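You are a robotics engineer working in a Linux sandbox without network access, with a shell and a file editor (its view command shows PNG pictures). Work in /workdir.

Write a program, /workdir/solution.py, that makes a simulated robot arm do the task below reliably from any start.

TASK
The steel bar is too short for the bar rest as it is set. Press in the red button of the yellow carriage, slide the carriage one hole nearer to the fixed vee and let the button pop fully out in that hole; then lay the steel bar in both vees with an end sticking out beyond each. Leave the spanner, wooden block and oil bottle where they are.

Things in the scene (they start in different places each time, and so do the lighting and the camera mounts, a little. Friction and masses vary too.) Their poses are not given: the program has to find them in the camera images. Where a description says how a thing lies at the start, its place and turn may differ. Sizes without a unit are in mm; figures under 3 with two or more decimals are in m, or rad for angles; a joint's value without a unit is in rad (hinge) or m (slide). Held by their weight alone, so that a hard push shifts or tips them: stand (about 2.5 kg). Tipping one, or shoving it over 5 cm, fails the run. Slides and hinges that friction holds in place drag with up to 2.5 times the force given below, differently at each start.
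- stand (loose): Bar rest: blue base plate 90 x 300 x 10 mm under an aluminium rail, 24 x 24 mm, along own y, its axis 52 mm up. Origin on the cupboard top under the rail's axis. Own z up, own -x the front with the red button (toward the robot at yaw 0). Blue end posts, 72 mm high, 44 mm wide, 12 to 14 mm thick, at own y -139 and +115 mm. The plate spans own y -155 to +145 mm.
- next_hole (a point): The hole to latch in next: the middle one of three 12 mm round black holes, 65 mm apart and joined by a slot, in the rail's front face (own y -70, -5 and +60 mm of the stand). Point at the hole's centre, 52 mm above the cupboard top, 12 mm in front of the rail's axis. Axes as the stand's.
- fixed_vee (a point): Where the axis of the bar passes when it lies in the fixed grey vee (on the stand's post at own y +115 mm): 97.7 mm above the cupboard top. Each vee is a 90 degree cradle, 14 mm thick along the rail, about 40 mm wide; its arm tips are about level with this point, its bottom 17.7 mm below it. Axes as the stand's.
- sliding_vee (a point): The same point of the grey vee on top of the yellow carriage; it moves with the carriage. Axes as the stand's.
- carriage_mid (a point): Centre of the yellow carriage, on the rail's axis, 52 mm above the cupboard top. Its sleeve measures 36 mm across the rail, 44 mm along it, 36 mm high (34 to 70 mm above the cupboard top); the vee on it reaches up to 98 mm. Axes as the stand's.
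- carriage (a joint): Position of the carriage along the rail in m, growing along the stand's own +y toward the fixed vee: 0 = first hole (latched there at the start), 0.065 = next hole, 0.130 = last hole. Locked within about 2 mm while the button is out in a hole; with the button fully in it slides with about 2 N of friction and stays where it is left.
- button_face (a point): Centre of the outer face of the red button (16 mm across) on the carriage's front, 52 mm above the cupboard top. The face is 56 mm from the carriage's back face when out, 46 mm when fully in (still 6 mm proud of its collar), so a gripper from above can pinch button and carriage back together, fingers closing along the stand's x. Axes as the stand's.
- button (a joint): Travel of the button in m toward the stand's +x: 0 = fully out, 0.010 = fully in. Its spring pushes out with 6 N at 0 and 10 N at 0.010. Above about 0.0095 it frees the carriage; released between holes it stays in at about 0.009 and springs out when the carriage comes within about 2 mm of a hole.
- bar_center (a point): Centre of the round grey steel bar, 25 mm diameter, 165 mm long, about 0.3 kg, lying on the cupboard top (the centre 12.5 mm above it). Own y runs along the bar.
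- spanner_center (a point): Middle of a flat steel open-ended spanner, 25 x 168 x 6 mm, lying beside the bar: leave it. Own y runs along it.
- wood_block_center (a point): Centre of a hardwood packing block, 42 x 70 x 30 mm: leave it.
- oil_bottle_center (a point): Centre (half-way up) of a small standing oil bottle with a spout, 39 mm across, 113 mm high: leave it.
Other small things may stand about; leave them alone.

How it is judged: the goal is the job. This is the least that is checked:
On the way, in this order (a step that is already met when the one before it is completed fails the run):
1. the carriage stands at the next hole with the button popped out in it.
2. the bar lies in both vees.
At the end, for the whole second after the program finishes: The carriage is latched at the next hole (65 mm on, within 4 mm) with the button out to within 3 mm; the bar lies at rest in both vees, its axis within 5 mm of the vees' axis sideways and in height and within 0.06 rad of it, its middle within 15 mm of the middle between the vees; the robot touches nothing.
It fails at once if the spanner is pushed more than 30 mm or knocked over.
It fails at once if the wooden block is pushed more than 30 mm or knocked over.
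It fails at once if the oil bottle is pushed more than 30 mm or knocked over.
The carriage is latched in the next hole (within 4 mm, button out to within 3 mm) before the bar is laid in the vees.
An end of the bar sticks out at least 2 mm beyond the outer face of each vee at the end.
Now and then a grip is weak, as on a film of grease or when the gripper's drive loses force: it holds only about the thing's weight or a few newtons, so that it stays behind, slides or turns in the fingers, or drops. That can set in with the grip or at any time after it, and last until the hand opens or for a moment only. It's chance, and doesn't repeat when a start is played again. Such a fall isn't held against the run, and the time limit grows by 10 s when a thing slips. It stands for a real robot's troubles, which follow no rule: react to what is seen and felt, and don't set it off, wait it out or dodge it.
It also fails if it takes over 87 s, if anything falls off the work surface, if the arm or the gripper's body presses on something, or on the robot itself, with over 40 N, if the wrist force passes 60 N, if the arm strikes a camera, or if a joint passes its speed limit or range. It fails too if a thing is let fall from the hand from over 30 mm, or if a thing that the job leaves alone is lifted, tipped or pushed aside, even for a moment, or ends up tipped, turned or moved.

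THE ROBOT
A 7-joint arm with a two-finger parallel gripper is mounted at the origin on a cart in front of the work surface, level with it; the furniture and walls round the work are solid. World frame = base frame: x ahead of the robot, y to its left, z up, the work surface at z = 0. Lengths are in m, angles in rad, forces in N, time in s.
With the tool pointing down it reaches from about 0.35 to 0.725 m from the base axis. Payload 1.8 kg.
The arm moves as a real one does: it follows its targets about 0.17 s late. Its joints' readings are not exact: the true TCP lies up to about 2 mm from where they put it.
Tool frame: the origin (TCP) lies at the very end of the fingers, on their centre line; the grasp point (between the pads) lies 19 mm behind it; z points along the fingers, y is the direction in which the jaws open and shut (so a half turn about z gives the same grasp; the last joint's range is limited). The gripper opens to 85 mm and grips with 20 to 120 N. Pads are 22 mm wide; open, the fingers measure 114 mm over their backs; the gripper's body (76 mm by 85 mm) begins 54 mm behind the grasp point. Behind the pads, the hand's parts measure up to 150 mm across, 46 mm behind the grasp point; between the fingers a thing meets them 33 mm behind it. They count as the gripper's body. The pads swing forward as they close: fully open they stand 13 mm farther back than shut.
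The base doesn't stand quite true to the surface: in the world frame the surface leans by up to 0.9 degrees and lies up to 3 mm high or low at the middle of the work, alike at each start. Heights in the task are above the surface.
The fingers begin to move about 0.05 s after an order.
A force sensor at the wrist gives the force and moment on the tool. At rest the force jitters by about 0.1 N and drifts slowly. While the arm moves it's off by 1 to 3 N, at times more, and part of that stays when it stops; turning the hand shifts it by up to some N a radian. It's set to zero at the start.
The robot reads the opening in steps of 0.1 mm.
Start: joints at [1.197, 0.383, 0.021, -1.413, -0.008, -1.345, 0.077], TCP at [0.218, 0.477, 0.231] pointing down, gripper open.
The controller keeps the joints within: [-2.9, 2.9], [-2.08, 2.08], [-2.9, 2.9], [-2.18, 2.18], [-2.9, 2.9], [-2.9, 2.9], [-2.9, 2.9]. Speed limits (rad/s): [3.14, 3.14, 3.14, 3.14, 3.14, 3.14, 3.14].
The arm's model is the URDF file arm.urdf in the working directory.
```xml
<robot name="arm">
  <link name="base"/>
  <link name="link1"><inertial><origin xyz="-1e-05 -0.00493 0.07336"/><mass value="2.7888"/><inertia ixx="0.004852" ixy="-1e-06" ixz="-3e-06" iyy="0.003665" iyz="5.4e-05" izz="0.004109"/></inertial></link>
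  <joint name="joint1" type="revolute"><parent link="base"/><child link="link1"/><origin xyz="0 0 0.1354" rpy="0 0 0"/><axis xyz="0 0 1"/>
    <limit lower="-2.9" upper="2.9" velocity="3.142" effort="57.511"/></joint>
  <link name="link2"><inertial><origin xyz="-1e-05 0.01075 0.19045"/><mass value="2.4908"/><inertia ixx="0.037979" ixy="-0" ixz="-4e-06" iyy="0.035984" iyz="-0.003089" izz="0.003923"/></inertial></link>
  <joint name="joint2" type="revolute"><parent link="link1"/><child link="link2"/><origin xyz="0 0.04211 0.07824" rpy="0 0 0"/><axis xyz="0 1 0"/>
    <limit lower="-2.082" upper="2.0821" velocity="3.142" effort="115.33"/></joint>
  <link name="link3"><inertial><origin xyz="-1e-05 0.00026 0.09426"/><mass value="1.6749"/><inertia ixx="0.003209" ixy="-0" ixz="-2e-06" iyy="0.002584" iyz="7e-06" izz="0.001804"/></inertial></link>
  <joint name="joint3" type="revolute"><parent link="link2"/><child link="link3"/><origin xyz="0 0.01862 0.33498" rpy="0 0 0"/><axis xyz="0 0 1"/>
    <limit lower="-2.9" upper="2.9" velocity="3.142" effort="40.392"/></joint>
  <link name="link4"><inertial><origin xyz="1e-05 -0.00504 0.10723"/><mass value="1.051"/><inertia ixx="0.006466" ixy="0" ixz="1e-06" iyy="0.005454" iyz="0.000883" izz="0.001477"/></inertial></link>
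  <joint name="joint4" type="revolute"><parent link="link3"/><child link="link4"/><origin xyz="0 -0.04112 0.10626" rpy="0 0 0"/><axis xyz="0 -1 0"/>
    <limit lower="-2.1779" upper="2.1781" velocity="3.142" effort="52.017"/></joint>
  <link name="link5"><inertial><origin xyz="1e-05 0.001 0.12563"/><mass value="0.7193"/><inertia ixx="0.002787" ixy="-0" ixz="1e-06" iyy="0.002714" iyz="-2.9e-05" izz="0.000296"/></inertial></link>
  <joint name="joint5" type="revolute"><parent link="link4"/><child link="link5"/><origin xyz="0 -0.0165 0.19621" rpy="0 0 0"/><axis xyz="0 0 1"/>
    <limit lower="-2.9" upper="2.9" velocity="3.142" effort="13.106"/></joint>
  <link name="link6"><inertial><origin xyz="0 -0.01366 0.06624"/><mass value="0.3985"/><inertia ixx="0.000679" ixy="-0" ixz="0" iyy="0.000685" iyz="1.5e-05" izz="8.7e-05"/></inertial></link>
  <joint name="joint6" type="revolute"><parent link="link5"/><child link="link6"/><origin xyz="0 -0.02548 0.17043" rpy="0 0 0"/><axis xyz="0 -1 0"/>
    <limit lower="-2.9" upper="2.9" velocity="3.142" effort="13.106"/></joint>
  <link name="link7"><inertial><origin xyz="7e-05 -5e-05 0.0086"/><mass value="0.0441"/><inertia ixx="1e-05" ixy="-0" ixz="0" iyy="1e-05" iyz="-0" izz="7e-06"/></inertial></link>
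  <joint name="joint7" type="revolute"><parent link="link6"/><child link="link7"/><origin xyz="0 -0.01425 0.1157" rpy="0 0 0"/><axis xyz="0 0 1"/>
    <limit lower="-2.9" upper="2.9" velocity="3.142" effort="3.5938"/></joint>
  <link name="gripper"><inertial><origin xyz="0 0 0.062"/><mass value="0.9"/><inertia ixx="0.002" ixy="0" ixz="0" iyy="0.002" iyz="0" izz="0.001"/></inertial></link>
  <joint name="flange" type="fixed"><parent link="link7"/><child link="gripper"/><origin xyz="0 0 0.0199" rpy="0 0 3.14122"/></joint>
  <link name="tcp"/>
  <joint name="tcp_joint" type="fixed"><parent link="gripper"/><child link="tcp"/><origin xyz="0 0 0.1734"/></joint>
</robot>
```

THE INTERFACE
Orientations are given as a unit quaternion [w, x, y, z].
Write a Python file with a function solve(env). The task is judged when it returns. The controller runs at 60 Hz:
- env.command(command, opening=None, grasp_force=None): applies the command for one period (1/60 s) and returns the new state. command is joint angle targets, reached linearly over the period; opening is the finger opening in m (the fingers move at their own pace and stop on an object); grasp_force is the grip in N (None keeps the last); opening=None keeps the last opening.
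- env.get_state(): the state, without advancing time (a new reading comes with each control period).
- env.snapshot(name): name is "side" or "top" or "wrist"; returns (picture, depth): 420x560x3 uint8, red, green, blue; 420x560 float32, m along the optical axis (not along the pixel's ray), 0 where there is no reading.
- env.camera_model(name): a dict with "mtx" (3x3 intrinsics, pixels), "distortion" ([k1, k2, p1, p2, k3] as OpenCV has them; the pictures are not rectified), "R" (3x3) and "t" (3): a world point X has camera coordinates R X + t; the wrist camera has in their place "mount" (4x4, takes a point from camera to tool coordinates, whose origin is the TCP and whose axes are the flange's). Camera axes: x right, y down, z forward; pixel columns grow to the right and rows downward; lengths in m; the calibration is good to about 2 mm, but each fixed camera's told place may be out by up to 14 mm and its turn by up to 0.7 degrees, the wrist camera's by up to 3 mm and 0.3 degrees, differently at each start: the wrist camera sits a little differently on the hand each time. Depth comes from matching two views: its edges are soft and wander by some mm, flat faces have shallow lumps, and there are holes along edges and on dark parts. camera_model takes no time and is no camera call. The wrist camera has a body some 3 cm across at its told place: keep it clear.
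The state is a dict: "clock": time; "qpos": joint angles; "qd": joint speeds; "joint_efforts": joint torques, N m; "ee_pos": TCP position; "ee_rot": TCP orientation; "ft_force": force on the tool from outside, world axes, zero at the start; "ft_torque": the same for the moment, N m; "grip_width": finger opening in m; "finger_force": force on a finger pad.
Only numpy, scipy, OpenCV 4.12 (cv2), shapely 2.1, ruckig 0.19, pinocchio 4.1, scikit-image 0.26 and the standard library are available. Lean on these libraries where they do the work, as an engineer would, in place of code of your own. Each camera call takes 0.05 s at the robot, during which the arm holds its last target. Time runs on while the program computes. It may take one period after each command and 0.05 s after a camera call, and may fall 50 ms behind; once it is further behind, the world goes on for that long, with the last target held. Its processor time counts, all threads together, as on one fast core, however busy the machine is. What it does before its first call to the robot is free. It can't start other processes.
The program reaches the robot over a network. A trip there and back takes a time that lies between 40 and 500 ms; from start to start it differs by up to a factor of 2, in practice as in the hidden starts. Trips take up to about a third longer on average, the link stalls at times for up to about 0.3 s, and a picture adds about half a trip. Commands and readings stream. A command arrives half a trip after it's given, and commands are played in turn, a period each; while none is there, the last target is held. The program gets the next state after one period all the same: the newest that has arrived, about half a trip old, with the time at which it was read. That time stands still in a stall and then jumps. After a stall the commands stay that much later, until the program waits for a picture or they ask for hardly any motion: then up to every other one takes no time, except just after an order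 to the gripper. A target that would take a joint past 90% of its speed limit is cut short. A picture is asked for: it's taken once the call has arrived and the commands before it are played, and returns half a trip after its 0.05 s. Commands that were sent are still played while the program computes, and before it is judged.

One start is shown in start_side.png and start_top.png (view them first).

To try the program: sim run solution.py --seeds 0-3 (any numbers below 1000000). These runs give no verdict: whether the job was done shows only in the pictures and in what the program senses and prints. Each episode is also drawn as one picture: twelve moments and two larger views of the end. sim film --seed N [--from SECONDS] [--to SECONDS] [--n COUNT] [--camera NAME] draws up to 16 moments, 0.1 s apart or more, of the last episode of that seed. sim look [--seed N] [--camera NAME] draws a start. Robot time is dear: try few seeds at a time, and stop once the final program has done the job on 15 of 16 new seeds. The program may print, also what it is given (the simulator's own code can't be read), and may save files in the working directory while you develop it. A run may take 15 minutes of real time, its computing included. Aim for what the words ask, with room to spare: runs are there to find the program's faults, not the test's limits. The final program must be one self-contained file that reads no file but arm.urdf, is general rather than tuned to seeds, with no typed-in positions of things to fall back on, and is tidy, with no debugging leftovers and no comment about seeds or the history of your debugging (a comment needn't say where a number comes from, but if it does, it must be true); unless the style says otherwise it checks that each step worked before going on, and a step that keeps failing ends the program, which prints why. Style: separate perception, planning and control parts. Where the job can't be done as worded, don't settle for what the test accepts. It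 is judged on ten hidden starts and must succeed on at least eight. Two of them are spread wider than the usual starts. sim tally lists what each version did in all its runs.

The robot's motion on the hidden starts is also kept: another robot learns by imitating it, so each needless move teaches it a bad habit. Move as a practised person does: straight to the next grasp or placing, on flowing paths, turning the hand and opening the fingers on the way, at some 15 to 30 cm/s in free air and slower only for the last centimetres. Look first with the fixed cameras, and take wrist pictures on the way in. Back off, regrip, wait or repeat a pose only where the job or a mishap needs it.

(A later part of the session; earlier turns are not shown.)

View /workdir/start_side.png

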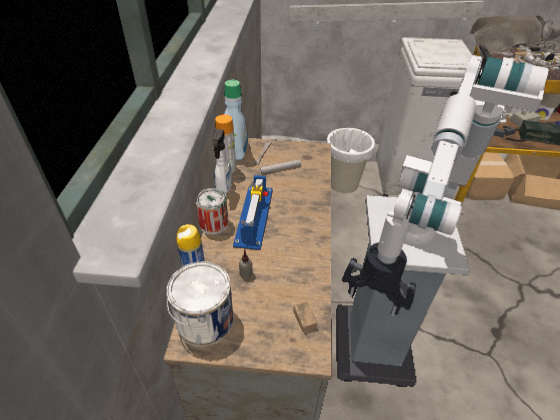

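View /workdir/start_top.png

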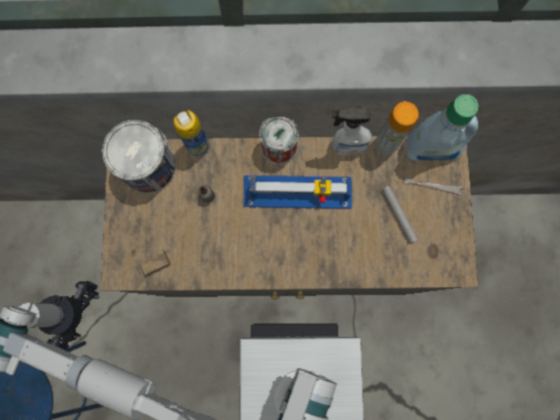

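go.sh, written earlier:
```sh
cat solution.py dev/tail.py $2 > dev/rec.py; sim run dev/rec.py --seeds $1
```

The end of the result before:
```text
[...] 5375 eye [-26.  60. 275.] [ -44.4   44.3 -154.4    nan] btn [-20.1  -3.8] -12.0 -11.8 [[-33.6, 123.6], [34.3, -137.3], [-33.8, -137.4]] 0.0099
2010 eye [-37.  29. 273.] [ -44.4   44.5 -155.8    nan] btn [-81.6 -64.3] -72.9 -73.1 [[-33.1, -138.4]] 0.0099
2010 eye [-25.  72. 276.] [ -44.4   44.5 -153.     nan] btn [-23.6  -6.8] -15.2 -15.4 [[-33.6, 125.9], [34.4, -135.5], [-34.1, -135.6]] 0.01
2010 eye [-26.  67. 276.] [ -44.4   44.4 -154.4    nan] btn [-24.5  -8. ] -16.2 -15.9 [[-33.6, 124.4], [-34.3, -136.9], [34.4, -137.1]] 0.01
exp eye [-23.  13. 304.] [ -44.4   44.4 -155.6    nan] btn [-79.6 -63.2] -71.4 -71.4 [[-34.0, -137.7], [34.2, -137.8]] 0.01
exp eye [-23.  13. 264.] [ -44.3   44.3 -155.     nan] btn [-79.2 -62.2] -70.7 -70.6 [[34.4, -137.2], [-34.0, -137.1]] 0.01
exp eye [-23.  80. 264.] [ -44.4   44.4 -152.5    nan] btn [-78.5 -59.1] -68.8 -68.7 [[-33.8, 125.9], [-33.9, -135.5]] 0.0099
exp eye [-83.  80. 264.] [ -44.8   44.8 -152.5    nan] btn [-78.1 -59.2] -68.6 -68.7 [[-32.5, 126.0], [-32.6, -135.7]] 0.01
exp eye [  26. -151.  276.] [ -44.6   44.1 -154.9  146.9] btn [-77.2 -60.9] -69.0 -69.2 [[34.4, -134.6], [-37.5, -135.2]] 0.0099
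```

```bash
cd /workdir; PYTHONPATH=dev python3 - <<'E'
from ed import Ed
import re
with Ed() as rep:
    rep("heights = [lift] * (lift > 0) + [lift + extra_lift] * (extra_lift > 0)\n            poses = [start] + [shifted(start, height * UP) for height in heights]",
        "poses = [shifted(start, height * UP) for height in sorted({0.0, lift, lift + extra_lift})]")
    rep("self.coloured(108, 12, 90)","self.coloured(109, 13, 65)")
    rep('''    normal = view.table.rotation[:, 2]
    origin =''','''    # The plate's edges are rounded, so its outline lies a little below its top and inside its size.
    outline_height, inset = PLATE_TOP - 0.0017, 0.0004
    normal = view.table.rotation[:, 2]
    origin =''')
    rep("view.at_height(rim & flat, PLATE_TOP)","view.at_height(rim & flat, outline_height)")
    rep("p[1] * y) - PLATE_HALF_WIDTH, line","p[1] * y) + inset - PLATE_HALF_WIDTH, line")
    rep('''            edge = outward[outward > np.percentile(outward, 95) - 0.002]
            shifts.extend(edge * np.sign(end))''','''            edge = outward[outward > np.percentile(outward, 95) - 0.003]
            shifts.extend((edge + inset) * np.sign(end))''')
    rep("return shifted(pose, np.median(shifts) *","return shifted(pose, np.median(shifts) *")
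    a=rep.s.index("    def arrive(");b=rep.s.index("    def close(")
    rep.s=rep.s[:a]+'''    def drag(self, direction, distance, lean, force_limit, abort):
        """Pull a gripped slide `distance` along a direction, leaning on it by the offset `lean`.

        Under a steady load the servos act as soft springs and the hand trails its target by up
        to 2 cm. That give is estimated from the target that was in force when each reading was
        taken, and added to the target. Returns None, "contact" or "abort", as follow does.
        """
        start, origin = self.pose, np.array(self.state["ee_pos"])
        tare = np.array(self.state["ft_force"])
        plan = self._progress(distance, self.DRAG_SPEED, 0.0)
        targets, give, moved, outcome = [], 0.0, 0.0, None
        for index in range(len(plan) + round(self.DRAG_PATIENCE / PERIOD)):
            targets.append(plan[min(index, len(plan) - 1)] + give)
            offset = targets[-1] * direction + min(1, index * PERIOD / 0.2) * lean
            self.q = self._joints(shifted(start, offset), self.q)
            self._send(self.q)
            moved = (self.state["ee_pos"] - origin) @ direction
            if moved > distance - self.DRAG_TOLERANCE:
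                break
            if abs((self.state["ft_force"] - tare) @ direction) > force_limit:
                outcome = "contact"
                break
            if abort():
                outcome = "abort"
                break
            then = index - round((self.SERVO_LAG + self.link_delay + self.longest_stall) / PERIOD)
            trailing = (targets[then] if then >= 0 else 0.0) - moved
            give += (np.clip(trailing, 0, self.MOST_GIVE) - give) * PERIOD / 0.12
        self._back_to(self._joints(shifted(start, moved * direction), self.q))
        return outcome

'''+rep.s[b:]
    rep('''    def _joint_track(self, path, speed, creep):
        track = [self.q]
        for pose in path.poses(self._progress(path.length, speed, creep)[1:]):
            q = self.arm.inverse(pose, track[-1])
            if q is None:
                raise JobFailed("a path leaves the arm's reach")
            track.append(q)
''','''    def _joints(self, pose, seed):
        q = self.arm.inverse(pose, seed)
        if q is None:
            raise JobFailed("a path leaves the arm's reach")
        return q

    def _joint_track(self, path, speed, creep):
        track = [self.q]
        for pose in path.poses(self._progress(path.length, speed, creep)[1:]):
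            track.append(self._joints(pose, track[-1]))
''')
    rep("force_limit=20.0, force_axes=np.eye(3), abort=None","force_limit=20.0, abort=None")
    rep('np.linalg.norm((self.state["ft_force"] - tare) @ force_axes)','np.linalg.norm(self.state["ft_force"] - tare)')
    rep("    SETTLE = 0.17\n","    SERVO_LAG = 0.17\n    DRAG_SPEED, DRAG_TOLERANCE, DRAG_PATIENCE, MOST_GIVE = 0.07, 0.001, 4.0, 0.035\n")
    rep.s=rep.s.replace(".SETTLE",".SERVO_LAG")
    rep('''        self.opening, self.grip_force = None, None
''','''        self.opening, self.grip_force = None, None
        self.link_delay = 0.0                       # a trip there and back, as the last picture showed it
        self.stall, self.longest_stall = 0.0, 0.0   # since the last picture
''')
    rep('''        self.state = self.env.command(q, opening=self.opening, grasp_force=self.grip_force)
''','''        clock = self.state["clock"]
        self.state = self.env.command(q, opening=self.opening, grasp_force=self.grip_force)
        self.stall = self.stall + PERIOD if self.state["clock"] == clock else 0.0
        self.longest_stall = max(self.longest_stall, self.stall)
''')
    rep('''        picture, depth = self.env.snapshot("wrist")
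        self.state = self.env.get_state()
''','''        asked = self.state["clock"]
        picture, depth = self.env.snapshot("wrist")
        self.state = self.env.get_state()
        self.link_delay, self.longest_stall = self.state["clock"] - asked - 0.05, 0.0
''')
    a=rep.s.index("        rail = self.stand.axis(1)\n");b=rep.s.index("    def button_pinched")
    rep.s=rep.s[:a]+'''        way = NEXT_HOLE - self.stand.carriage
        stopped = robot.drag(np.sign(way) * self.stand.axis(1), abs(way), -self.LEAN * UP, force_limit=14.0,
                             abort=lambda: not self.button_pinched())
        if stopped:
            self.note("the carriage sticks" if stopped == "contact" else "the grip on the carriage slipped")

'''+rep.s[b:]
    rep('''        unloaded = np.array(robot.state["ft_force"])\n''','')
    rep.s=re.sub(r"    PAD_SWING = .*\n    SLIDE_SPEED.*\n    SLIDE_LAG.*\n    SERVO_GIVE.*\n","    LEAN = 0.002                        # holds the stand down and keeps the servos' load steady\n",rep.s)
E
cat > dev/st.py <<'E'
from lib import *
for f in sorted(glob.glob('data/run_*')):
    d=pickle.load(open(f,'rb'));c=np.array([l[2]['clock'] for l in d['log']]);z=np.diff(c)==0;runs=[len(list(g)) for k,g in itertools.groupby(z) if k]
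    print(f[-8:],len(c),np.bincount(runs),[round(p[2]['clock']-c[p[3]-1],2) for p in d['pics'][1:]])
E
python3 dev/st.py; python3 dev/pl.py; sh dev/go.sh 0-3
```

```text
4859.pkl 1136 [ 0 29  1  0  2  1] [np.float64(0.15), np.float64(0.18), np.float64(0.17), np.float64(0.17), np.float64(0.15), np.float64(0.14)]
1235.pkl 889 [ 0 21  0  1] [np.float64(0.14), np.float64(0.17), np.float64(0.18), np.float64(0.16), np.float64(0.16)]
3291.pkl 656 [0 8 0 1 2] [np.float64(0.16), np.float64(0.17), np.float64(0.18)]
4306.pkl 720 [ 0 20  0  0  1  0  0  0  0  1] [np.float64(0.17), np.float64(0.18), np.float64(0.16)]
5375.pkl 1651 [ 0 38  1  1  0  1  0  0  0  0  0  0  1] [np.float64(0.16), np.float64(0.17), np.float64(0.17), np.float64(0.15), np.float64(0.17), np.float64(0.15)]
2010.pkl 1643 [ 0 37  7  2  0  0  0  1] [np.float64(0.2), np.float64(0.18), np.float64(0.19), np.float64(0.18), np.float64(0.18), np.float64(0.21)]
3291.pkl 1 -68.9 halfw 44.42278027506693 [array([-154.3, -153.6, -152.8])] [ 0.0018 -0.0016 -0.0002]
3291.pkl 2 -4.4 halfw 44.42849929189607 [array([-153.6, -152.9, -152.2]), array([143.5, 144.1, 144.8])] [ 0.0018 -0.0016 -0.0002]
4306.pkl 1 -71.5 halfw 44.22411169494409 [array([-154.7, -153.6, -152.4])] [ 0.0025 -0.0006  0.    ]
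4306.pkl 2 -6.5 halfw 44.20553351054349 [array([-153.4, -152.1, -151.8]), array([143.5, 144.1, 144.6])] [ 0.0025 -0.0006  0.    ]
5375.pkl 1 -71.5 halfw 44.26919589326869 [array([-154.7, -153.6, -152.6])] [-0.0001 -0.0005  0.0008]
5375.pkl 2 -19.0 halfw 44.275174103901996 [array([-153.3, -152.6, -151.8])] [-0.0001 -0.0005  0.0008]
2010.pkl 1 -70.9 halfw 44.28662756635659 [array([-153.9, -153.4, -152.3])] [0.0014 0.0016 0.0001]
2010.pkl 2 -16.0 halfw 44.27546825796797 [array([-154.4, -153.9, -152.6]), array([143.6, 144.2, 144.6])] [0.0014 0.0016 0.0001]
seed 0: ran (18.4 s, 0.27 s of it while the program computed)
  peaks (forces smoothed over 0.04 s; joint_speed as a share of its limit): {'wrist_N': 18.13, 'joint_speed': 0.27}
  printed:
      3.1 s  carriage 0.7 mm along, button 0.4 mm in
      7.9 s  carriage 64.9 mm along, button 0.5 mm in
     17.0 s  bar from its seat: -0.5 mm across, 0.0 mm along, -0.4 mm up, 0.002 rad
     17.0 s  the bar lies in both vees
    data/run_1799219952348737164.pkl
seed 1: ran (16.95 s, 0.34 s of it while the program computed)
  peaks (forces smoothed over 0.04 s; joint_speed as a share of its limit): {'wrist_N': 19.27, 'joint_speed': 0.33}
  printed:
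      3.1 s  carriage -0.3 mm along, button 0.6 mm in
      7.9 s  carriage 64.5 mm along, button 0.5 mm in
     15.5 s  bar from its seat: -0.3 mm across, 0.3 mm along, -0.5 mm up, 0.001 rad
     15.5 s  the bar lies in both vees
    data/run_1799219951772938589.pkl
seed 2: ran (19.13 s, 0.36 s of it while the program computed)
  peaks (forces smoothed over 0.04 s; joint_speed as a share of its limit): {'wrist_N': 18.73, 'joint_speed': 0.3}
  printed:
      2.8 s  carriage -0.7 mm along, button 0.6 mm in
      7.7 s  carriage 65.7 mm along, button 0.2 mm in
     17.8 s  bar from its seat: -0.8 mm across, -0.1 mm along, -0.4 mm up, 0.004 rad
     17.8 s  the bar lies in both vees
    data/run_1799219953781951016.pkl
seed 3: ran (18.02 s, 0.33 s of it while the program computed)
  peaks (forces smoothed over 0.04 s; joint_speed as a share of its limit): {'wrist_N': 19.17, 'joint_speed': 0.33}
  printed:
      3.2 s  carriage -1.6 mm along, button 0.7 mm in
      7.9 s  carriage 66.4 mm along, button 0.4 mm in
     16.6 s  bar from its seat: -0.4 mm across, 0.1 mm along, -0.1 mm up, 0.002 rad
     16.6 s  the bar lies in both vees
    data/run_1799219951599938373.pkl
seed 0 drawn, picture: /workdir/pics/film_27_0.png
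seed 1 drawn, picture: /workdir/pics/film_27_1.png
seed 2 drawn, picture: /workdir/pics/film_27_2.png
seed 3 drawn, picture: /workdir/pics/film_27_3.png
4 run
```

```bash
cd /workdir; python3 dev/log.py data/run_1799219951599938373.pkl 4.3 7.6 4; echo;  python3 dev/log.py data/run_1799219951772938589.pkl 4.3 7.6 5; python3 dev/log.py data/run_1799219953781951016.pkl 7.6 18 8
```

View /workdir/pics/film_27_2.png

```text
4.30 cmd [ -5.1 -71.6  48.9] act [ -7.7 -72.   60.9] F [0.1 0.1 0.3] M [0.01 0.   0.01] 0.068 68.0 0.0
4.36 cmd [ -4.8 -71.6  48.7] act [ -7.3 -71.6  57.9] F [-0.3 -0.6  0.1] M [0.01 0.01 0.01] 0.068 68.0 0.0
4.43 cmd [ -5.  -71.6  49. ] act [ -6.6 -71.7  54.2] F [-0.4  0.2  0.5] M [-0.   -0.01  0.01] 0.068 68.0 0.0
4.50 cmd [ -5.  -71.6  49. ] act [ -6.1 -71.5  51.4] F [-0.4  0.3 -0. ] M [ 0.01 -0.    0.  ] 0.0 68.0 0.0
4.57 cmd [ -5.  -71.6  49. ] act [ -5.9 -71.5  49.9] F [-0.2  0.4  0.1] M [-0.01  0.   -0.  ] 0.0 68.0 0.0
4.63 cmd [ -5.  -71.6  49. ] act [ -7.9 -71.6  49.2] F [-3.1  0.  -0.5] M [-0.06  0.17  0.01] 0.0 61.1 0.0
4.70 cmd [ -5.  -71.6  49. ] act [ -8.  -71.9  49.6] F [-2.1  2.   9.7] M [0.32 0.81 0.  ] 0.0 51.3 6.8
4.77 cmd [ -5.  -71.6  49. ] act [ -5.1 -72.   50.6] F [ 3.1  1.1 14.1] M [ 0.19  0.41 -0.04] 0.0 44.7 41.7
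4.83 cmd [ -5.  -71.6  49. ] act [ -5.1 -72.   50.6] F [ 2.1  2.  13.3] M [ 0.35  0.53 -0.  ] 0.0 44.7 41.2
4.90 cmd [ -5.  -71.3  48.3] act [ -5.1 -72.   50.6] F [ 2.1  1.6 12.2] M [0.31 0.5  0.01] 0.0 44.7 41.2
4.97 cmd [ -5.  -69.8  47.7] act [ -5.1 -72.   50.6] F [ 1.9  1.4 12.7] M [0.25 0.58 0.01] 0.0 44.7 41.1
5.03 cmd [ -5.  -66.2  47. ] act [ -5.1 -72.   50.6] F [ 2.   1.2 12.2] M [ 0.23  0.58 -0.  ] 0.0 44.7 41.0
5.10 cmd [ -5.  -61.6  47. ] act [ -5.1 -72.   50.6] F [ 1.3  0.9 12.8] M [ 0.25  0.69 -0.01] 0.0 44.7 41.0
5.15 cmd [ -5. -57.  47.] act [ -5.1 -72.   50.6] F [ 0.5  0.2 12.4] M [ 0.16  0.83 -0.04] 0.0 44.7 40.7
5.24 cmd [ -5.  -52.1  47. ] act [ -5.1 -72.   50.6] F [-0.7 -0.  12.5] M [0.1  1.08 0.  ] 0.0 44.7 40.5
5.31 cmd [ -5.  -46.5  47. ] act [ -5.1 -72.   50.6] F [ 0.2 -1.  11.6] M [ 0.12  0.99 -0.02] 0.0 44.7 40.7
5.37 cmd [ -5.  -39.6  47. ] act [ -5.1 -72.1  50.6] F [ 0.9 -2.  10.8] M [ 0.07  0.91 -0.02] 0.0 44.7 40.7
5.43 cmd [ -5.  -31.5  47. ] act [ -5.2 -72.2  50.6] F [ 1.5 -4.3  9.8] M [-0.16  0.79 -0.07] 0.0 44.7 41.0
5.50 cmd [ -5.  -23.1  47. ] act [ -5.2 -70.2  50.5] F [ 1.3 -6.1  9.9] M [-0.28  0.75 -0.09] 0.0 44.7 41.1
5.57 cmd [ -5.  -15.7  47. ] act [ -5.2 -65.6  50.5] F [ 1.  -5.3 13.6] M [-0.47  0.87 -0.12] 0.0 44.7 40.8
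5.63 cmd [-5.  -9.2 47. ] act [ -5.2 -59.3  50.4] F [-0.4 -5.7 14.6] M [-0.54  0.98 -0.15] 0.0 44.7 40.5
5.70 cmd [-5.  -3.4 47. ] act [ -5.2 -51.7  50.4] F [-1.6 -4.3 15.7] M [-0.55  1.06 -0.13] 0.0 44.7 40.3
5.77 cmd [-5.   1.8 47. ] act [ -5.3 -43.9  50.3] F [-1.8 -5.2 15.7] M [-0.54  1.15 -0.13] 0.0 44.7 40.2
5.83 cmd [-5.   7.4 47. ] act [ -5.3 -36.8  50.3] F [-2.2 -5.2 15.3] M [-0.54  1.23 -0.14] 0.0 44.7 40.1
5.89 cmd [-5.  11.5 47. ] act [ -5.3 -31.1  50.2] F [-3.3 -4.1 16.2] M [-0.54  1.3  -0.13] 0.0 44.7 40.0
5.96 cmd [-5.  13.8 47. ] act [ -5.3 -25.1  50.2] F [-2.8 -5.2 16.4] M [-0.57  1.38 -0.13] 0.0 44.7 39.9
6.03 cmd [-5.  14.1 47. ] act [ -5.3 -18.7  50.1] F [-4.4 -5.  17. ] M [-0.57  1.52 -0.12] 0.0 44.7 39.9
6.11 cmd [-5.  13.7 47. ] act [ -5.3 -13.   50.1] F [-4.2 -4.8 18.1] M [-0.55  1.61 -0.11] 0.0 44.7 39.9
6.17 cmd [-5.  14.2 47. ] act [-5.3 -9.9 50.1] F [-4.6 -4.8 18.1] M [-0.54  1.62 -0.12] 0.0 44.7 40.0
6.23 cmd [-5.  14.7 47. ] act [-5.4 -7.9 50. ] F [-5.  -4.6 17.9] M [-0.54  1.63 -0.12] 0.0 44.7 40.0
6.30 cmd [-5.  15.3 47. ] act [-5.4 -7.2 50. ] F [-4.4 -4.9 17.9] M [-0.55  1.63 -0.12] 0.0 44.7 40.0
6.37 cmd [-5.  15.4 47. ] act [-5.4 -6.6 50. ] F [-4.5 -4.6 17.5] M [-0.55  1.64 -0.11] 0.0 44.7 40.0
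6.43 cmd [-4.9  4.6 48. ] act [-5.4 -6.  50. ] F [-4.4 -4.8 17.6] M [-0.55  1.63 -0.11] 0.0 44.7 40.0
6.51 cmd [-5. -6. 49.] act [-5.4 -5.4 50. ] F [-4.5 -4.7 18. ] M [-0.54  1.63 -0.1 ] 0.068 44.7 40.0
6.55 cmd [-5. -6. 49.] act [-5.4 -5.3 50. ] F [-4.6 -4.3 18. ] M [-0.54  1.64 -0.1 ] 0.068 44.7 40.1
6.64 cmd [-5. -6. 49.] act [-7.6 -4.9 48.6] F [-6.9  1.1  9. ] M [-0.07  1.55  0.03] 0.068 50.6 4.7
6.70 cmd [-5. -6. 49.] act [-9.2 -5.4 47. ] F [-6.6  0.2 -0.8] M [ 0.02  0.53 -0.03] 0.068 59.2 0.3
6.77 cmd [-5.  -6.  50.2] act [-5.4 -4.4 47.2] F [0.2 1.6 2.1] M [ 0.07  0.01 -0.01] 0.068 67.5 0.0
6.83 cmd [-5.  -6.  54.1] act [-5.9 -4.1 46.9] F [-0.7 -0.3 -0.7] M [-0.04  0.01  0.01] 0.068 68.0 0.0
6.90 cmd [-5.  -6.  61.7] act [-6.4 -4.6 47. ] F [-0.  -0.1 -0.2] M [-0.04 -0.01  0.01] 0.068 68.0 0.0
6.97 cmd [-5.1 -6.  72.8] act [-6.3 -5.5 47.6] F [ 0.1  0.8 -0.7] M [ 0.02 -0.02  0.  ] 0.068 68.0 0.0
7.03 cmd [-5.1 -6.  85.9] act [-7.1 -6.7 50.8] F [-0.1 -0.4 -0.7] M [0.   0.02 0.01] 0.068 68.0 0.0
7.10 cmd [-5.1 -6.  99.6] act [-6.9 -7.6 56.8] F [ 0.6  0.2 -1. ] M [-0.02  0.01  0.  ] 0.068 68.0 0.0
7.17 cmd [ -5.1  -6.  112.6] act [-6.3 -8.2 66. ] F [-0.6 -0.4 -1.2] M [-0.02 -0.    0.  ] 0.068 68.0 0.0
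7.22 cmd [ -5.1  -6.  123.4] act [-5.8 -7.9 74.2] F [ 0.1 -0.  -1. ] M [-0.01 -0.01  0.  ] 0.068 68.0 0.0
7.31 cmd [ -5.   -6.  130.8] act [-5.3 -7.4 91.1] F [-0.5 -0.7 -0.6] M [-0.01  0.01  0.  ] 0.068 68.0 0.0
7.32 cmd [ -5.   -6.  134.5] act [-5.3 -7.3 92.7] F [-0.6 -0.2  0.3] M [-0.  0. -0.] 0.068 68.0 0.0
7.43 cmd [ -5.   -6.  135.4] act [ -4.9  -6.5 113.4] F [ 0.2  0.1 -0.1] M [-0.    0.01  0.  ] 0.068 68.0 0.0
7.51 cmd [ -5.   -6.  135.1] act [ -4.6  -5.9 122.8] F [ 1.  -0.1  0.3] M [-0.01 -0.    0.  ] 0.068 68.0 0.0
7.57 cmd [ -5.  -6. 135.] act [ -5.   -4.9 127.2] F [ 0.1 -0.  -0. ] M [0.01 0.   0.01] 0.068 68.0 0.0

4.30 cmd [ -5.  -70.3  49. ] act [ -6.5 -71.6  54.1] F [2.  1.4 0.3] M [ 0.01 -0.02 -0.01] 0.0 68.0 0.0
4.39 cmd [ -5.  -70.3  49. ] act [ -5.9 -71.6  50.9] F [1.3 1.3 0.5] M [ 0.01 -0.02 -0.01] 0.0 68.0 0.0
4.47 cmd [ -5.  -70.3  49. ] act [ -7.1 -71.5  50. ] F [-3.3  1.8  3. ] M [ 0.04  0.4  -0.01] 0.0 63.4 0.0
4.54 cmd [ -5.  -70.3  49. ] act [ -9.  -72.3  49.8] F [-6.2  3.  14. ] M [ 0.37  0.9  -0.01] 0.0 52.5 8.0
4.63 cmd [ -5.  -70.3  49. ] act [ -5.5 -72.4  51. ] F [ 2.7  0.3 15.9] M [ 0.18  0.78 -0.19] 0.0 44.9 39.5
4.70 cmd [ -5.  -70.2  48.8] act [ -5.5 -72.4  51. ] F [ 3.1  2.4 16.6] M [ 0.45  0.62 -0.01] 0.0 44.9 40.8
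4.80 cmd [ -5.  -69.5  48. ] act [ -5.5 -72.4  51. ] F [ 2.   1.1 15.7] M [ 0.19  0.83 -0.18] 0.0 44.9 39.5
4.88 cmd [ -5.  -65.9  47.2] act [ -5.5 -72.4  51. ] F [ 3.1  1.9 15.7] M [ 0.34  0.63 -0.03] 0.0 44.9 40.4
4.97 cmd [ -5.  -60.3  47. ] act [ -5.5 -72.4  51. ] F [ 2.1  0.6 15.1] M [ 0.24  0.72 -0.12] 0.0 44.9 39.9
5.05 cmd [ -5.  -54.5  47. ] act [ -5.4 -72.4  51. ] F [ 0.7  1.7 16.7] M [ 0.34  0.97 -0.03] 0.0 44.9 40.0
5.13 cmd [ -5.  -48.5  47. ] act [ -5.4 -72.4  50.9] F [ 0.7  1.8 20.8] M [ 0.47  1.04 -0.03] 0.0 44.9 40.4
5.22 cmd [ -5.  -41.2  47. ] act [ -5.5 -72.5  50.9] F [ 2.8  0.  17.5] M [ 0.2   0.73 -0.13] 0.0 44.9 40.8
5.30 cmd [ -5. -32.  47.] act [ -5.5 -72.5  50.9] F [ 4.3 -4.4 15. ] M [-0.18  0.46 -0.26] 0.0 44.9 41.4
5.38 cmd [ -5.  -22.5  47. ] act [ -5.5 -68.   50.9] F [ 4.  -4.5 14.4] M [-0.18  0.51 -0.2 ] 0.0 44.9 41.8
5.47 cmd [ -5.  -15.1  47. ] act [ -5.6 -60.8  50.8] F [ 3.9 -4.  15.4] M [-0.17  0.55 -0.19] 0.0 44.9 41.7
5.53 cmd [-5.  -8.4 47. ] act [ -5.6 -55.1  50.8] F [ 4.3 -4.3 16.2] M [-0.19  0.6  -0.2 ] 0.0 44.9 41.6
5.61 cmd [-5.  -1.6 47. ] act [ -5.6 -46.1  50.7] F [ 3.1 -3.1 15.7] M [-0.17  0.69 -0.18] 0.0 44.9 41.4
5.72 cmd [-5.   4.2 47. ] act [ -5.7 -35.8  50.7] F [ 2.  -3.5 15.4] M [-0.18  0.77 -0.2 ] 0.0 44.9 41.2
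5.81 cmd [-5.   7.2 47. ] act [ -5.7 -28.   50.6] F [ 1.7 -3.8 16.1] M [-0.19  0.83 -0.2 ] 0.0 44.9 41.1
5.88 cmd [-5.   7.4 47. ] act [ -5.7 -21.9  50.6] F [ 1.8 -3.3 16.3] M [-0.18  0.87 -0.19] 0.0 44.9 41.1
5.97 cmd [-5.   8.2 47. ] act [ -5.7 -16.1  50.6] F [ 0.6 -3.1 16.7] M [-0.17  0.92 -0.17] 0.0 44.9 41.0
6.03 cmd [-5.   8.9 47. ] act [ -5.7 -12.9  50.6] F [ 1.4 -3.6 17.7] M [-0.15  0.95 -0.19] 0.0 44.9 41.0
6.13 cmd [-5.  10.1 47. ] act [ -5.7 -11.   50.5] F [ 1.8 -3.2 16.8] M [-0.17  0.94 -0.18] 0.0 44.9 41.0
6.22 cmd [-5.  10.5 47. ] act [-5.7 -9.9 50.5] F [ 1.4 -2.9 17.2] M [-0.16  0.94 -0.17] 0.0 44.9 41.0
6.29 cmd [-5.  10.4 47. ] act [-5.7 -9.2 50.5] F [ 1.3 -3.2 16.9] M [-0.17  0.96 -0.18] 0.0 44.9 41.0
6.38 cmd [-5.  10.2 47. ] act [-5.7 -8.2 50.5] F [ 0.9 -2.9 17. ] M [-0.16  0.96 -0.18] 0.0 44.9 41.0
6.47 cmd [-5. -6. 49.] act [-5.7 -7.6 50.5] F [ 1.4 -3.2 17.1] M [-0.15  0.96 -0.18] 0.068 44.9 41.0
6.56 cmd [-5. -6. 49.] act [-5.7 -7.5 50.5] F [ 1.4 -3.  17.5] M [-0.16  0.99 -0.18] 0.068 44.9 41.0
6.61 cmd [-5. -6. 49.] act [-6.  -7.4 50.1] F [ 1.8  1.2 14.1] M [-0.05  0.47 -0.1 ] 0.068 46.2 9.3
6.72 cmd [-5.  -6.  49.2] act [-7.7 -9.5 48.2] F [ 0.7 -2.4  1.3] M [-0.19  0.01 -0.03] 0.068 62.8 0.0
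6.80 cmd [-5.  -6.  51.7] act [-6.2 -3.5 47.6] F [ 1.4  3.9 -1.8] M [ 0.17 -0.04 -0.03] 0.068 68.0 0.0
6.88 cmd [-5.  -6.  59.5] act [-6.5 -2.1 47.8] F [2.3 1.2 1.3] M [ 0.02 -0.02 -0.01] 0.068 68.0 0.0
6.97 cmd [-5.1 -6.  72.8] act [-5.3 -3.1 48.4] F [1.3 1.8 1.5] M [ 0.02 -0.01 -0.02] 0.068 68.0 0.0
7.06 cmd [-5.1 -6.  89.4] act [-6.2 -4.1 49.9] F [ 1.7  1.4 -1. ] M [ 0.04 -0.02 -0.02] 0.068 68.0 0.0
7.13 cmd [ -5.1  -6.  106.3] act [-6.5 -5.5 56.7] F [1.3 2.4 0.6] M [ 0.01 -0.02 -0.01] 0.068 68.0 0.0
7.19 cmd [ -5.1  -6.  121. ] act [-6.2 -6.5 65. ] F [ 1.3  1.7 -0.5] M [-0.01 -0.01 -0.02] 0.068 68.0 0.0
7.31 cmd [ -5.1  -6.  130.8] act [-5.4 -6.7 85.5] F [0.6 0.9 0.5] M [ 0.03 -0.02 -0.01] 0.068 68.0 0.0
7.38 cmd [ -5.   -6.  134.9] act [-5.  -6.8 99.7] F [0.5 1.  0.8] M [-0.01 -0.01 -0.01] 0.068 68.0 0.0
7.47 cmd [ -5.   -6.  135.3] act [ -4.7  -6.5 113.9] F [2.  0.3 2.1] M [-0.01 -0.01 -0.01] 0.068 68.0 0.0
7.54 cmd [ -5.  -6. 135.] act [ -4.5  -6.1 123.5] F [0.9 1.4 1.3] M [-0.   -0.02 -0.02] 0.068 68.0 0.0
7.82 cmd [ -5.2  -7.8 135. ] act [ -5.2  -6.2 134.7] F [0.2 0.4 0.4] M [ 0.01 -0.    0.  ] 0.052 68.0 0.0
7.96 cmd [ -6.5 -20.8 135.2] act [ -5.1  -6.1 134.9] F [0.3 0.3 0.3] M [ 0.01 -0.01 -0.  ] 0.052 52.9 0.0
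8.09 cmd [ -9.3 -48.1 135.4] act [ -4.6  -6.8 136.4] F [0.2 1.3 2. ] M [0.03 0.01 0.01] 0.052 52.0 0.0
8.22 cmd [-13.1 -85.2 135.6] act [ -5.2 -22.3 136.5] F [-0.3  0.1  0.6] M [ 0.01 -0.01  0.01] 0.052 52.0 0.0
8.35 cmd [ -16.9 -123.2  135.7] act [ -7.9 -50.5 136.5] F [0.6 1.2 0.6] M [ 0.01 -0.01  0.01] 0.052 52.0 0.0
8.49 cmd [ -20.7 -161.1  135.6] act [-11.1 -87.5 136.8] F [ 1.3 -1.5 -0.3] M [0.02 0.01 0.  ] 0.052 52.0 0.0
8.62 cmd [ -24.5 -198.9  135.3] act [ -14.6 -125.1  136.9] F [ 0.5  0.  -0.9] M [ 0.01 -0.01  0.01] 0.052 52.0 0.0
8.76 cmd [ -28.3 -236.8  134.7] act [ -18.3 -163.1  136.8] F [ 1.4  0.5 -0.3] M [ 0.01 -0.01  0.  ] 0.052 52.0 0.0
8.89 cmd [ -32.1 -274.6  133.9] act [ -22.1 -200.9  136.9] F [0.2 0.1 1.1] M [ 0.01 -0.02  0.  ] 0.052 52.0 0.0
9.02 cmd [ -35.9 -312.5  132.9] act [ -27.6 -236.   136.7] F [-1.3  0.2  0.6] M [ 0.   -0.   -0.01] 0.052 52.0 0.0
9.16 cmd [ -39.7 -350.3  131.5] act [ -32.4 -275.8  135.8] F [ 0.5 -1.1 -0.6] M [ 0.   -0.01 -0.  ] 0.052 52.0 0.0
9.29 cmd [ -43.5 -388.1  129.8] act [ -36.1 -313.3  134.8] F [0.9 0.  0.6] M [ 0.01 -0.02 -0.  ] 0.052 52.0 0.0
9.43 cmd [ -47.3 -425.9  127.7] act [ -39.8 -351.   133.5] F [1.  1.1 1.4] M [-0.   -0.01  0.01] 0.052 52.0 0.0
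9.56 cmd [ -51.1 -463.7  125.1] act [ -43.5 -388.7  131.8] F [ 1.5 -0.7  0.5] M [ 0.01 -0.02 -0.01] 0.052 52.0 0.0
9.62 cmd [ -54.7 -499.7  122.1] act [ -45.  -405.2  130.9] F [-0.3 -0.7 -0.3] M [ 0.01 -0.02  0.  ] 0.052 52.0 0.0
9.82 cmd [ -57.2 -524.9  119.6] act [ -52.6 -462.5  127.4] F [ 1.  -2.1 -1.2] M [-0.03 -0.02  0.  ] 0.052 52.0 0.0
9.96 cmd [ -58.2 -535.8  118.4] act [ -53.5 -482.   125.1] F [ 0.4 -0.8  0.2] M [ 0.06 -0.07 -0.01] 0.052 52.0 0.0
10.09 cmd [ -58.3 -536.6  118.3] act [ -53.9 -507.3  122.4] F [ 0.8 -2.2  1.2] M [-0.09  0.03  0.  ] 0.052 52.0 0.0
10.22 cmd [ -58.2 -536.5  118.3] act [ -59.6 -530.5  120.6] F [-0.8 -3.2  0.8] M [-0.19  0.04  0.01] 0.052 52.0 0.0
10.63 cmd [ -58.3 -536.5  118. ] act [ -55.8 -533.4  118.4] F [ 0.2 -0.3 -0.2] M [-0.   -0.   -0.01] 0.052 52.0 0.0
10.77 cmd [ -58.5 -537.6  110.2] act [ -56.8 -534.8  118.3] F [ 0.2 -0.4  0.6] M [-0.01 -0.   -0.01] 0.052 52.0 0.0
10.91 cmd [ -59.1 -540.1   88.4] act [ -57.1 -536.1  117. ] F [ 0.3 -0.2  1. ] M [ 0.04 -0.02 -0.01] 0.052 52.0 0.0
11.03 cmd [ -59.4 -541.6   59.3] act [ -56.3 -539.8  108.1] F [ 0.2 -0.1  1.5] M [ 0.   -0.04  0.  ] 0.052 52.0 0.0
11.18 cmd [ -59.2 -541.6   34.3] act [ -58.  -541.8   84.1] F [-0.1  0.3  0.7] M [ 0.  0. -0.] 0.052 52.0 0.0
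11.31 cmd [ -59.1 -541.7   22. ] act [ -58.5 -543.    57.1] F [-0.7 -0.6  0.4] M [-0.   -0.01 -0.  ] 0.052 52.0 0.0
11.43 cmd [ -59.1 -541.7   15.7] act [ -58.6 -542.6   36.4] F [1.  0.5 0.2] M [ 0.   -0.02 -0.01] 0.052 52.0 0.0
11.57 cmd [ -59.  -541.7    9. ] act [ -58.9 -542.6   23.3] F [ 0.6 -0.1 -0. ] M [ 0.01 -0.01 -0.  ] 0.052 52.0 0.0
11.71 cmd [ -59.  -541.7    6.7] act [ -59.2 -542.7   15.6] F [ 0.3 -0.   0.8] M [ 0.    0.   -0.01] 0.052 52.0 0.0
11.84 cmd [ -59.  -541.7    6.9] act [ -59.4 -542.4    9.5] F [ 0.4 -0.5  0.3] M [ 0.01 -0.    0.  ] 0.0 52.0 0.0
11.97 cmd [ -59.  -541.7    6.9] act [ -59.4 -542.4    7.6] F [ 0.5 -0.   0.8] M [-0. -0. -0.] 0.0 42.4 0.0
12.10 cmd [ -59.  -541.7    6.9] act [ -59.8 -542.1    7.3] F [ 1.3 -0.1  7. ] M [0.21 0.02 0.  ] 0.0 23.9 24.9
12.22 cmd [ -59.  -541.7    7.3] act [ -59.8 -542.1    7.5] F [ 0.2 -0.2  2.2] M [-0.    0.01 -0.01] 0.0 23.1 51.6
12.38 cmd [ -58.9 -541.4   15.3] act [ -59.8 -542.2    7.5] F [-0.1 -0.   2.9] M [0.   0.06 0.  ] 0.0 23.1 51.7
12.50 cmd [ -58.3 -538.    37.6] act [ -59.8 -542.1    7.5] F [-0.  -0.7  2.5] M [-0.08  0.04 -0.01] 0.0 23.1 51.7
12.64 cmd [ -56.6 -524.    69.9] act [ -62.9 -536.9   13.1] F [-0.3 -0.2 -2.7] M [ 0.01 -0.01 -0.01] 0.0 23.1 51.2
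12.78 cmd [ -53.7 -497.    97.5] act [ -60.5 -535.2   37.7] F [ 2.9 -0.2 -2.8] M [-0.12 -0.17 -0.01] 0.0 23.1 51.2
12.90 cmd [ -50.2 -463.5  115.9] act [ -59.3 -525.    68.1] F [-1.2 -0.4 -1.7] M [-0.1   0.06 -0.01] 0.0 23.1 51.2
13.03 cmd [ -46.5 -427.4  127.7] act [ -52.9 -499.1   95.5] F [-0.3  0.  -1.3] M [-0.    0.01  0.  ] 0.0 23.1 51.2
13.18 cmd [ -42.8 -390.1  135. ] act [ -48.8 -464.3  115.2] F [ 0.4 -0.6 -2.1] M [-0.   -0.01 -0.  ] 0.0 23.1 51.2
13.30 cmd [ -39.1 -352.4  139.1] act [ -44.7 -430.1  126.7] F [-0.4  1.4 -1.5] M [-0.01  0.   -0.01] 0.0 23.1 51.2
13.43 cmd [ -35.4 -314.5  141.2] act [ -40.6 -391.   134.4] F [ 0.1  0.8 -2.7] M [-0.01  0.01 -0.01] 0.0 23.1 51.2
13.57 cmd [ -31.7 -276.6  142.8] act [ -36.8 -352.2  138.7] F [ 0.1  0.5 -2.4] M [-0.    0.01  0.  ] 0.0 23.1 51.2
13.71 cmd [ -28.  -238.6  143.9] act [ -33.1 -312.2  141.4] F [-0.7 -0.6 -2.5] M [ 0.01 -0.01 -0.01] 0.0 23.1 51.2
13.84 cmd [ -24.4 -200.7  144.4] act [ -29.3 -273.8  143.1] F [ 0.2 -1.4 -2.1] M [ 0.01  0.   -0.  ] 0.0 23.1 51.2
13.97 cmd [ -20.7 -162.8  144.3] act [ -25.7 -235.7  144.1] F [ 0.4  0.6 -1. ] M [ 0.01 -0.01 -0.  ] 0.0 23.1 51.2
14.11 cmd [ -17.  -124.8  143.8] act [ -22.1 -197.9  144.6] F [ 2.1 -0.9 -1.6] M [-0.    0.   -0.01] 0.0 23.1 51.2
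14.24 cmd [-13.4 -86.9 142.6] act [ -18.7 -159.8  144.3] F [-0.1  0.  -2.6] M [ 0.01 -0.06  0.  ] 0.0 23.1 51.2
14.38 cmd [ -9.7 -49.  141. ] act [ -18.1 -122.1  144.4] F [ 1.6 -0.7 -3. ] M [-0.  0.  0.] 0.0 23.1 51.2
14.50 cmd [ -6.1 -11.1 138.9] act [-15.  -86.9 143.7] F [ 0.3 -0.2 -2.2] M [ 0.01 -0.01 -0.01] 0.0 23.1 51.2
14.64 cmd [ -2.8  24.1 136.4] act [-11.2 -46.8 142. ] F [-0.3  1.7 -1.1] M [ 0.01 -0.    0.01] 0.0 23.1 51.2
14.78 cmd [ -0.4  47.  134.6] act [ -7.7  -9.2 139.9] F [-0.2  1.3 -1.2] M [ 0.01 -0.01  0.01] 0.0 23.1 51.2
14.91 cmd [  0.5  55.8 133.9] act [ -4.   24.7 137.4] F [-1.   1.4 -1.8] M [ 0.07  0.02 -0.  ] 0.0 23.1 51.2
15.04 cmd [  0.5  55.9 133.9] act [ -1.8  45.9 135.7] F [-0.1  0.8 -1.9] M [ 0.09 -0.    0.01] 0.0 23.1 51.2
15.18 cmd [  0.5  55.9 133.9] act [ -0.2  53.2 134.7] F [-0.1  1.2 -2.1] M [ 0.04 -0.01  0.  ] 0.0 23.1 51.2
15.47 cmd [  0.5  55.9 133.1] act [  0.8  54.7 134. ] F [ 0.3  0.3 -1.5] M [ 0.   -0.02  0.01] 0.0 23.1 51.2
15.61 cmd [  0.   55.6 124.1] act [  0.7  55.1 133.8] F [ 0.3  0.5 -1.5] M [-0.01 -0.01  0.01] 0.0 23.1 51.2
15.74 cmd [ -0.2  55.5 110.1] act [  0.9  55.4 132.2] F [-0.4  0.4 -0.3] M [-0.04  0.11  0.  ] 0.0 23.1 51.2
15.88 cmd [ -0.2  55.5 101.6] act [  2.7  56.2 122.6] F [ 0.8  1.1 -1.1] M [ 0.05 -0.04  0.01] 0.0 23.1 51.2
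16.01 cmd [-0.2 55.5 95.2] act [  0.2  55.2 110.3] F [ 0.1 -0.3 -2.2] M [ 0.01 -0.   -0.  ] 0.0 23.1 51.2
16.14 cmd [-0.2 55.5 89.6] act [ -0.2  54.7 101.9] F [-0.3  0.6 -2.2] M [ 0.01 -0.01  0.01] 0.0 23.1 51.2
16.27 cmd [-0.2 55.5 89.7] act [-0.  54.7 95. ] F [ 0.4 -0.  -2.3] M [ 0.01 -0.   -0.  ] 0.0 23.1 51.2
16.40 cmd [-0.2 55.5 89.7] act [-0.1 54.6 90.9] F [ 0.6  0.2 -2.6] M [-0.01  0.01  0.  ] 0.052 23.1 51.2
16.54 cmd [-0.2 55.5 89.7] act [ 0.5 54.3 90.4] F [0.2 0.  0.8] M [0. 0. 0.] 0.052 30.2 0.0
16.68 cmd [-0.2 55.5 92.4] act [ 0.6 54.5 90.4] F [0.4 0.2 0.3] M [-0.01 -0.02 -0.  ] 0.052 50.0 0.0
16.79 cmd [ -0.2  55.5 107.5] act [ 0.3 55.3 90.4] F [ 0.1 -0.   0.4] M [-0.01 -0.   -0.  ] 0.052 52.0 0.0
16.94 cmd [ -0.2  55.4 132.3] act [-1.5 55.  91.2] F [0.1 0.1 0.2] M [ 0.01 -0.   -0.01] 0.052 52.0 0.0
17.07 cmd [ -0.2  55.4 155.4] act [-2.4 54.6 98. ] F [ 1.1  0.8 -0. ] M [-0.01 -0.02 -0.  ] 0.052 52.0 0.0
17.19 cmd [ -0.1  55.4 166.8] act [ -1.5  55.3 110.7] F [-0.7 -0.  -0. ] M [0.   0.01 0.  ] 0.052 52.0 0.0
17.34 cmd [ -0.1  55.4 167.5] act [ -0.5  55.7 136.2] F [0.6 2.  0.4] M [ 0.01 -0.    0.  ] 0.052 52.0 0.0
17.45 cmd [ -0.1  55.4 167.4] act [ -0.1  55.6 152.6] F [ 0.9  0.7 -0.2] M [ 0.   -0.    0.01] 0.052 52.0 0.0
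```

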